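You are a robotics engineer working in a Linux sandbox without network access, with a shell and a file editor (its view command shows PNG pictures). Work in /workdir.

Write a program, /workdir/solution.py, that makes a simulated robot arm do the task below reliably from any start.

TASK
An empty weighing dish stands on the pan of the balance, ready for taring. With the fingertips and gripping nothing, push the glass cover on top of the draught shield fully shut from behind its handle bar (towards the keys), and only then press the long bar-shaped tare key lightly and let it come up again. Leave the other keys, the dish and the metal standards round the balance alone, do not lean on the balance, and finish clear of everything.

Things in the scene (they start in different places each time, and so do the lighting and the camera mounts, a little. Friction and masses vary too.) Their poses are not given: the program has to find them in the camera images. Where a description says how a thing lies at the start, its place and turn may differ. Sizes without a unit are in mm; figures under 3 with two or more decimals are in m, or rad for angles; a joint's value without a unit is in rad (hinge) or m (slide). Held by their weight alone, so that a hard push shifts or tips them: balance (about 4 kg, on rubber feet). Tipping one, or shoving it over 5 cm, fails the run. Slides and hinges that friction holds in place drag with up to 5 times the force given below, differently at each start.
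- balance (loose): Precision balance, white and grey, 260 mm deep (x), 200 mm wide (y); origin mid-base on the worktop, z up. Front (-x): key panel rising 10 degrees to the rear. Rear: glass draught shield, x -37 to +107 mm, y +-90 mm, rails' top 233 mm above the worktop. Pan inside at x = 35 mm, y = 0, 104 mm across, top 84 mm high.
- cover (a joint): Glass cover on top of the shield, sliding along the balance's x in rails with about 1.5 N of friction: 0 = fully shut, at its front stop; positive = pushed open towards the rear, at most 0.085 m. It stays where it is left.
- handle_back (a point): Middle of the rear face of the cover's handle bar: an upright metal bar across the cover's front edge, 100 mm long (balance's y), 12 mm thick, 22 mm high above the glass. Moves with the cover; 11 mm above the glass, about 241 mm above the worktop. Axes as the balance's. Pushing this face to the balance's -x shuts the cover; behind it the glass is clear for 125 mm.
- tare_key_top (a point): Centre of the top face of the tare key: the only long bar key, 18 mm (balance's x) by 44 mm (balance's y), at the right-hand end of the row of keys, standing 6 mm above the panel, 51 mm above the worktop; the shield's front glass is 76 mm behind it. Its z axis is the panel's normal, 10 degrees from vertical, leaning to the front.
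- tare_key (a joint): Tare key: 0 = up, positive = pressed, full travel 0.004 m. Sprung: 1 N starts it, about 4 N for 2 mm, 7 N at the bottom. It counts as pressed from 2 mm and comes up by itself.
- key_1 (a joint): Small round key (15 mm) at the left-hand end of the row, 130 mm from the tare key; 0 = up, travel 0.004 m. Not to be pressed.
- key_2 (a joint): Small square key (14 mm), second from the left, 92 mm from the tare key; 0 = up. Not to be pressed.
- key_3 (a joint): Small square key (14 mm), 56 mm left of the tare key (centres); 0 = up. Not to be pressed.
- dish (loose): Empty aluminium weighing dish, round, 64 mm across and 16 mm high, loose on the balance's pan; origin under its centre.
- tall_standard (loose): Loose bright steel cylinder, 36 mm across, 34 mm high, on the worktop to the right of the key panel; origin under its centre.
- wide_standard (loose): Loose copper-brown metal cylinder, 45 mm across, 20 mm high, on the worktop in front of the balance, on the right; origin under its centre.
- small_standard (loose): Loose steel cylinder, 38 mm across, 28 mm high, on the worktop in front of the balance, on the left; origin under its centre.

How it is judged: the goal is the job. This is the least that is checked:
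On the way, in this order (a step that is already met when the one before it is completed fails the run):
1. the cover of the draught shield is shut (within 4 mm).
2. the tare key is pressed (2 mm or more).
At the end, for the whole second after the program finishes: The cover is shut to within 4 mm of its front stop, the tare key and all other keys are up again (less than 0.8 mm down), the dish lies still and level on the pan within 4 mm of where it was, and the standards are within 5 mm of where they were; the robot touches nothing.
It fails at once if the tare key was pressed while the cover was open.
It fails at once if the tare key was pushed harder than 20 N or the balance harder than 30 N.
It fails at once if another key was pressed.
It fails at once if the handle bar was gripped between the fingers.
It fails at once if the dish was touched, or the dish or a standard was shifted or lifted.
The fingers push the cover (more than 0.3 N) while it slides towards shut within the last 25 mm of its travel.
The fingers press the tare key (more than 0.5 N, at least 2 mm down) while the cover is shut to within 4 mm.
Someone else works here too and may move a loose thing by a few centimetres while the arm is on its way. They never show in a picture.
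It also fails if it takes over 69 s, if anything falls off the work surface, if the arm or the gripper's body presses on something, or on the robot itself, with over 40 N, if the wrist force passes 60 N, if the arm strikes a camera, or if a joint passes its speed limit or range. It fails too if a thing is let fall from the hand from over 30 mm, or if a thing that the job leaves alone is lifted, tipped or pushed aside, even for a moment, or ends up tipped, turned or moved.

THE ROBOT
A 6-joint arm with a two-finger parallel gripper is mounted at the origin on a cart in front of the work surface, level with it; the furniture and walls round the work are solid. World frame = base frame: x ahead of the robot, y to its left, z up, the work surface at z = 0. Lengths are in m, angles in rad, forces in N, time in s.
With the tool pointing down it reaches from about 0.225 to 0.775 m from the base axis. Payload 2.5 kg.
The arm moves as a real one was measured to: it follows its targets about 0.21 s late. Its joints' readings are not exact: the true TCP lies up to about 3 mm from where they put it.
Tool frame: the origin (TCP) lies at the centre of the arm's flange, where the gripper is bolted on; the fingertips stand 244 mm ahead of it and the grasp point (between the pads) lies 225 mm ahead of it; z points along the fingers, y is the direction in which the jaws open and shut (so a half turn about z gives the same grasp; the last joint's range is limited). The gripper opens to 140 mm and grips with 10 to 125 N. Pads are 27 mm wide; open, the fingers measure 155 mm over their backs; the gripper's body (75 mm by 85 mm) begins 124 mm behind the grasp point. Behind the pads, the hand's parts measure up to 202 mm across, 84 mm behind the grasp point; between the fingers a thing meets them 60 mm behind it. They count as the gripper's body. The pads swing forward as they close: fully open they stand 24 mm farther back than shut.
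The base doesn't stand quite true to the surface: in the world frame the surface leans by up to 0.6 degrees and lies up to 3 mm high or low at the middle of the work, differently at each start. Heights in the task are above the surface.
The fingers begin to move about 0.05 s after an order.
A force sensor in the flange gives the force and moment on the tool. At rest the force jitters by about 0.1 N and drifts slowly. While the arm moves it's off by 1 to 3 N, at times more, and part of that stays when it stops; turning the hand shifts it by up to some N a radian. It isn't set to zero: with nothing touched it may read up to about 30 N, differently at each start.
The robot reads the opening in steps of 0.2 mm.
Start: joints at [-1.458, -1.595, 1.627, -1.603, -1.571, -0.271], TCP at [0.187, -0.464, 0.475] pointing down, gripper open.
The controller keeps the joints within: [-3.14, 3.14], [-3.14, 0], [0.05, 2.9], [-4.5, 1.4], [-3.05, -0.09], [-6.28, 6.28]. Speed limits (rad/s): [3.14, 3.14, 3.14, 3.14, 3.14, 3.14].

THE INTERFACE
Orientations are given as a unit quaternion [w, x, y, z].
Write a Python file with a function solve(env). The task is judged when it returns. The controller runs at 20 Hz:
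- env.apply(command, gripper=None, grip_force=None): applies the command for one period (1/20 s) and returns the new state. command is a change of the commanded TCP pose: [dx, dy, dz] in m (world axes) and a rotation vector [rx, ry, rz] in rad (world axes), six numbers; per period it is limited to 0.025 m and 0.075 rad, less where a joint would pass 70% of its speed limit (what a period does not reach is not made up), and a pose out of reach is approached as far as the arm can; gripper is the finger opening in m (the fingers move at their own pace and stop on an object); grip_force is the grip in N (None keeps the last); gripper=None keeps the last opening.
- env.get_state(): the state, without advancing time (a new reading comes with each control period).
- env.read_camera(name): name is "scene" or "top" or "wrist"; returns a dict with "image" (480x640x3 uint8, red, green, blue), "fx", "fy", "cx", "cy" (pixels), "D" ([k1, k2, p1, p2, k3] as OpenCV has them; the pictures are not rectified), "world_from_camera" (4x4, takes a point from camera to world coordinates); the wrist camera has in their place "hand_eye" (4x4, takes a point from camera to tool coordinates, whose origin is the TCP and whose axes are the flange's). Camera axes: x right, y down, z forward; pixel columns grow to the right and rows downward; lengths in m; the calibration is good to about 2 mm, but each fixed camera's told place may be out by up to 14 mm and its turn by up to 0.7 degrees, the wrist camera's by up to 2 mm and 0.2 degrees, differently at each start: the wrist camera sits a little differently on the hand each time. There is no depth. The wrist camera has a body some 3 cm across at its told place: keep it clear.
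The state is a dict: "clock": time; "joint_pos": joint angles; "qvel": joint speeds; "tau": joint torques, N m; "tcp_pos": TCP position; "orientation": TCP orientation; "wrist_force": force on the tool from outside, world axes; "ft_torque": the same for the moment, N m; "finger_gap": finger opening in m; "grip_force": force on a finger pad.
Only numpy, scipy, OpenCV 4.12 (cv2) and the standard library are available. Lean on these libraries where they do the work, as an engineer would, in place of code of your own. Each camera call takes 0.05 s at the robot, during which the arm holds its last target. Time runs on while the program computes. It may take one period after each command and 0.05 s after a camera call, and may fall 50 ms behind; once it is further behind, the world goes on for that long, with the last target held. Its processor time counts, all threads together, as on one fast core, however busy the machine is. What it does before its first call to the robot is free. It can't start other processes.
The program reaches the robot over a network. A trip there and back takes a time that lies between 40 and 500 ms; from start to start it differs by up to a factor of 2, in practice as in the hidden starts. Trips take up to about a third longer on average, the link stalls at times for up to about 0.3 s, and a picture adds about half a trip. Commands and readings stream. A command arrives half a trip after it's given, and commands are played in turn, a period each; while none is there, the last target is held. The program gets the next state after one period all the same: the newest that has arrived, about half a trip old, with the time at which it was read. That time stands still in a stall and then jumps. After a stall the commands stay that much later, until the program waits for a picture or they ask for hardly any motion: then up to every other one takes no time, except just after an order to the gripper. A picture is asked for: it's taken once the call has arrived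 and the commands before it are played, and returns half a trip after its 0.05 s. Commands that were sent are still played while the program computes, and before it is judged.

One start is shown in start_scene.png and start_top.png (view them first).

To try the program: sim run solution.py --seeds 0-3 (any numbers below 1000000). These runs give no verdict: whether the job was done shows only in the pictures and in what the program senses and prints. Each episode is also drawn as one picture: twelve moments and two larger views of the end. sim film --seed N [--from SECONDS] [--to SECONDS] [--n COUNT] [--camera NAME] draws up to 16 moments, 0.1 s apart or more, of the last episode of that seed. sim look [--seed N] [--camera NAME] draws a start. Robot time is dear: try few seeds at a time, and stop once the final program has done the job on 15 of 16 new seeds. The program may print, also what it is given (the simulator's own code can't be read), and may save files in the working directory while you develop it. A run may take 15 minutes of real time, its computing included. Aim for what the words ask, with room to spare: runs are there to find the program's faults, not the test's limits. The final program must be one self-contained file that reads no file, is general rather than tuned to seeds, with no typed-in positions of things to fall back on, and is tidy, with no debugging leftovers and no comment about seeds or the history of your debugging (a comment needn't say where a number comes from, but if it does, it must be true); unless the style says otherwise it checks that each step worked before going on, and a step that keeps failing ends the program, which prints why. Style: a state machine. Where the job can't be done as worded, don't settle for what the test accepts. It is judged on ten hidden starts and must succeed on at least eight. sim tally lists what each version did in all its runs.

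View /workdir/start_scene.png

View /workdir/start_top.png

```bash
cd /workdir; ls -la; sim --help; sim run --help; sim look --help; sim film --help; nproc; python3 -c "import cv2,scipy,numpy;print(cv2.__version__,scipy.__version__,numpy.__version__)"
```

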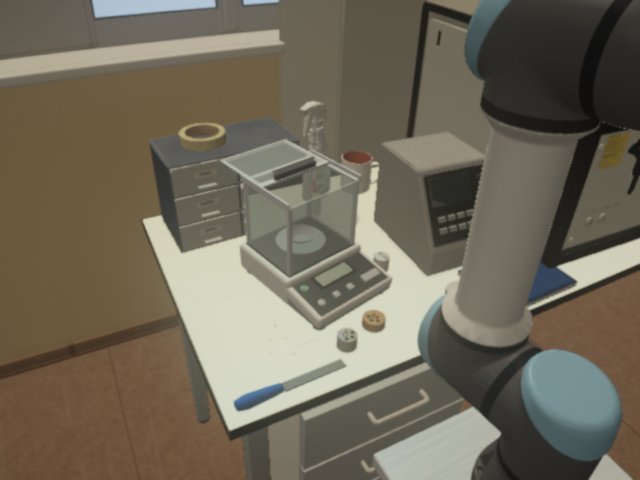

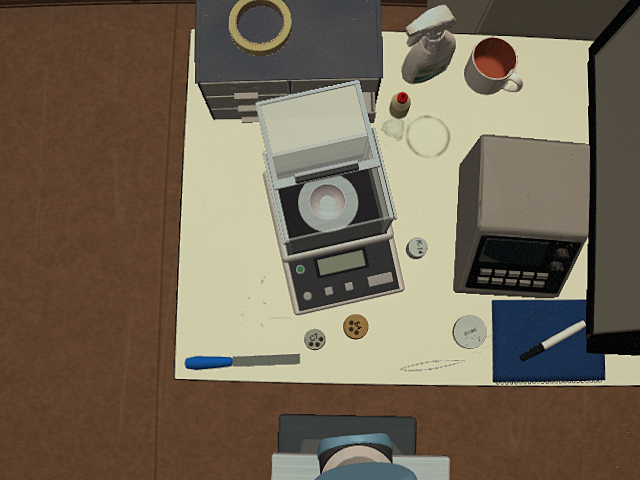

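```text
total 788
drwxr-xr-x  3 agent agent   4096 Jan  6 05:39 .
drwxr-xr-x 23 root  root    4096 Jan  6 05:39 ..
drwxr-xr-x  2 agent agent   4096 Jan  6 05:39 pics
-rw-r--r--  1 agent agent 319924 Jan  1  1970 start_scene.png
-rw-r--r--  1 agent agent 469908 Jan  1  1970 start_top.png
usage: sim [-h] {run,look,film,tally} ...

positional arguments:
  {run,look,film,tally}

options:
  -h, --help            show this help message and exit
usage: sim run [-h] [--seeds SEEDS] [--film] program

positional arguments:
  program

options:
  -h, --help     show this help message and exit
  --seeds SEEDS
  --film
usage: sim look [-h] [--seed SEED] [--camera CAMERA]

options:
  -h, --help       show this help message and exit
  --seed SEED
  --camera CAMERA
usage: sim film [-h] [--seed SEED] [--from START] [--to STOP] [--n N]
                [--camera CAMERA]

options:
  -h, --help       show this help message and exit
  --seed SEED
  --from START
  --to STOP
  --n N
  --camera CAMERA
4
4.12.0 1.16.1 2.3.5
```

```bash
cd /workdir; for s in 1 2 3 4 5 6; do sim look --seed $s --camera top; done; sim look --seed 1 --camera wrist; sim look --seed 1 --camera scene; ls pics; sim tally
```

```text
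picture: /workdir/pics/look_1.png
picture: /workdir/pics/look_2.png
picture: /workdir/pics/look_3.png
picture: /workdir/pics/look_4.png
picture: /workdir/pics/look_5.png
picture: /workdir/pics/look_6.png
picture: /workdir/pics/look_7.png
picture: /workdir/pics/look_8.png
look_1.png
look_2.png
look_3.png
look_4.png
look_5.png
look_6.png
look_7.png
look_8.png
no runs yet
```

```bash
cd /workdir; python3 -c "
import cv2,numpy as np
I=[cv2.imread(f'pics/look_{i}.png') for i in range(1,9)]
print([i.shape for i in I])
cv2.imwrite('m.png',np.vstack([np.hstack(I[0:3]),np.hstack(I[3:6]),np.hstack([I[6],I[7],I[7]*0])]))"
```

View /workdir/m.png

```text
[(480, 640, 3), (480, 640, 3), (480, 640, 3), (480, 640, 3), (480, 640, 3), (480, 640, 3), (480, 640, 3), (480, 640, 3)]
```

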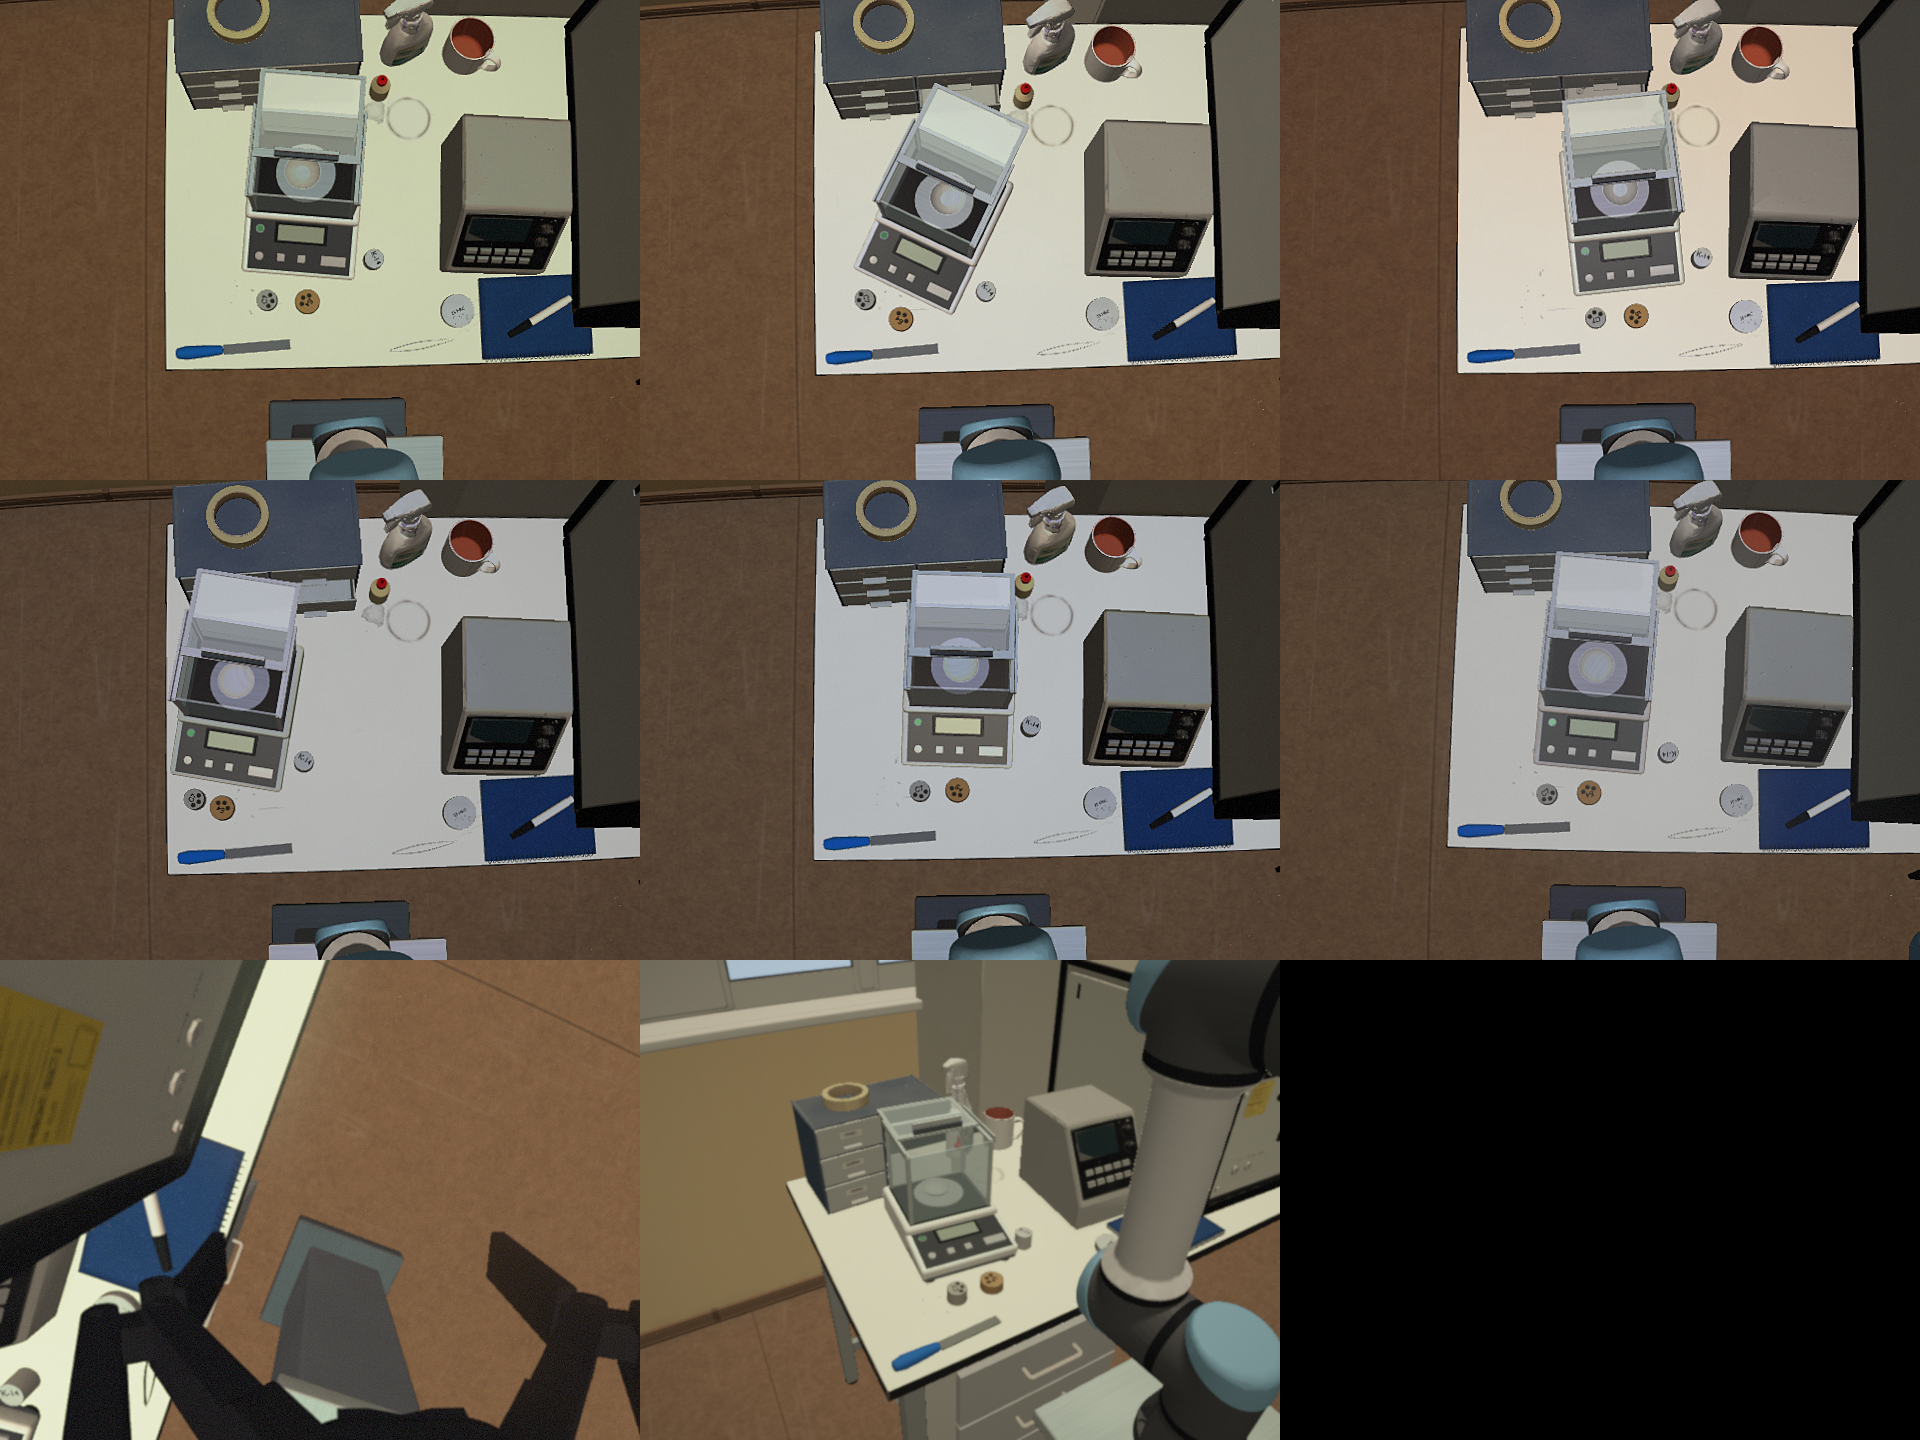

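```bash
cd /workdir; mkdir -p d; cat > p0.py <<'E'
import numpy as np, pickle, time
def solve(env):
    np.set_printoptions(precision=4,suppress=True)
    s=env.get_state(); print(s)
    out={}
    for n in ("top","scene","wrist"):
        c=env.read_camera(n); out[n]=c
        print(n,{k:v for k,v in c.items() if k!='image'}, env.get_state()['clock'])
    for i in range(8):
        s=env.apply([0]*6); print(s['clock'],s['wrist_force'])
    out['s']=s
    pickle.dump(out,open('d/p0.pkl','wb'))
E
sim run p0.py --seeds 1; ls d
```

```text
seed 1: ran (2.45 s)
  peaks (forces smoothed over 0.04 s; joint_speed as a share of its limit): {'wrist_N': 0.03, 'joint_speed': 0.0}
  printed:
    {'clock': 0.0, 'joint_pos': array([-1.4583, -1.5945,  1.6272, -1.6035, -1.5708, -0.2713]), 'qvel': array([-0.0006, -0.0001, -0.001 ,  0.001 ,  0.0006,  0.0009]), 'tau': array([  0.2191, -22.5135, -23.6833,  -2.6637,   0.0399,   0.0301]), 'tcp_pos': array([ 0.1872, -0.4636,  0.4751]), 'orientation': array([-0.    ,  0.829 , -0.5593,  0.    ]), 'wrist_force': array([  2.0225, -13.0959,  -5.9142]), 'ft_torque': array([0.0376, 0.0025, 0.0177]), 'grip_force': 0.0, 'finger_gap': 0.13992000000000002}
    top {'fx': 808.8085885311044, 'fy': 808.8085885311044, 'cx': 305.76422387856286, 'cy': 252.85602543619953, 'D': array([-0.216,  0.   ,  0.   ,  0.   ,  0.   ]), 'world_from_camera': array([[-0.0189, -0.9953,  0.0951,  0.3359],
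           [-0.9998,  0.0188, -0.0019,  0.1022],
           [ 0.0001, -0.0951, -0.9955,  1.4537],
           [ 0.    ,  0.    ,  0.    ,  1.    ]])} 0.1583
    scene {'fx': 513.2732498085231, 'fy': 513.2732498085231, 'cx': 312.25335520790236, 'cy': 234.38121688994786, 'D': array([-0.0652,  0.    ,  0.    ,  0.    ,  0.    ]), 'world_from_camera': array([[-0.4689, -0.507 ,  0.7233, -0.1685],
           [-0.8833,  0.273 , -0.3812,  0.4652],
           [-0.0041, -0.8176, -0.5758,  0.6868],
           [ 0.    ,  0.    ,  0.    ,  1.    ]])} 0.3833
    wrist {'fx': 401.9807934298826, 'fy': 401.9807934298826, 'cx': 321.8397697487123, 'cy': 235.30177803419375, 'D': array([-0.0407,  0.    ,  0.    ,  0.    ,  0.    ]), 'hand_eye': array([[-0.0011, -0.9694, -0.2454,  0.0828],
           [ 1.    , -0.001 , -0.0002, -0.0199],
           [-0.0001, -0.2454,  0.9694,  0.0204],
           [ 0.    ,  0.    ,  0.    ,  1.    ]])} 0.625
    0.6667 [  1.8242 -12.9625  -5.8332]
    0.725 [  2.0062 -13.1638  -6.263 ]
    0.775 [  1.953  -13.0762  -6.1094]
    0.8167 [  1.9042 -12.9157  -5.9564]
    0.8583 [  1.8904 -13.0896  -5.8588]
    0.925 [  1.9139 -12.9421  -5.8083]
    0.9667 [  1.9418 -12.9283  -5.8501]
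    1.0167 [  2.0963 -12.9794  -5.7896]
seed 1 drawn, picture: /workdir/pics/film_1_1.png
1 run
p0.pkl
```

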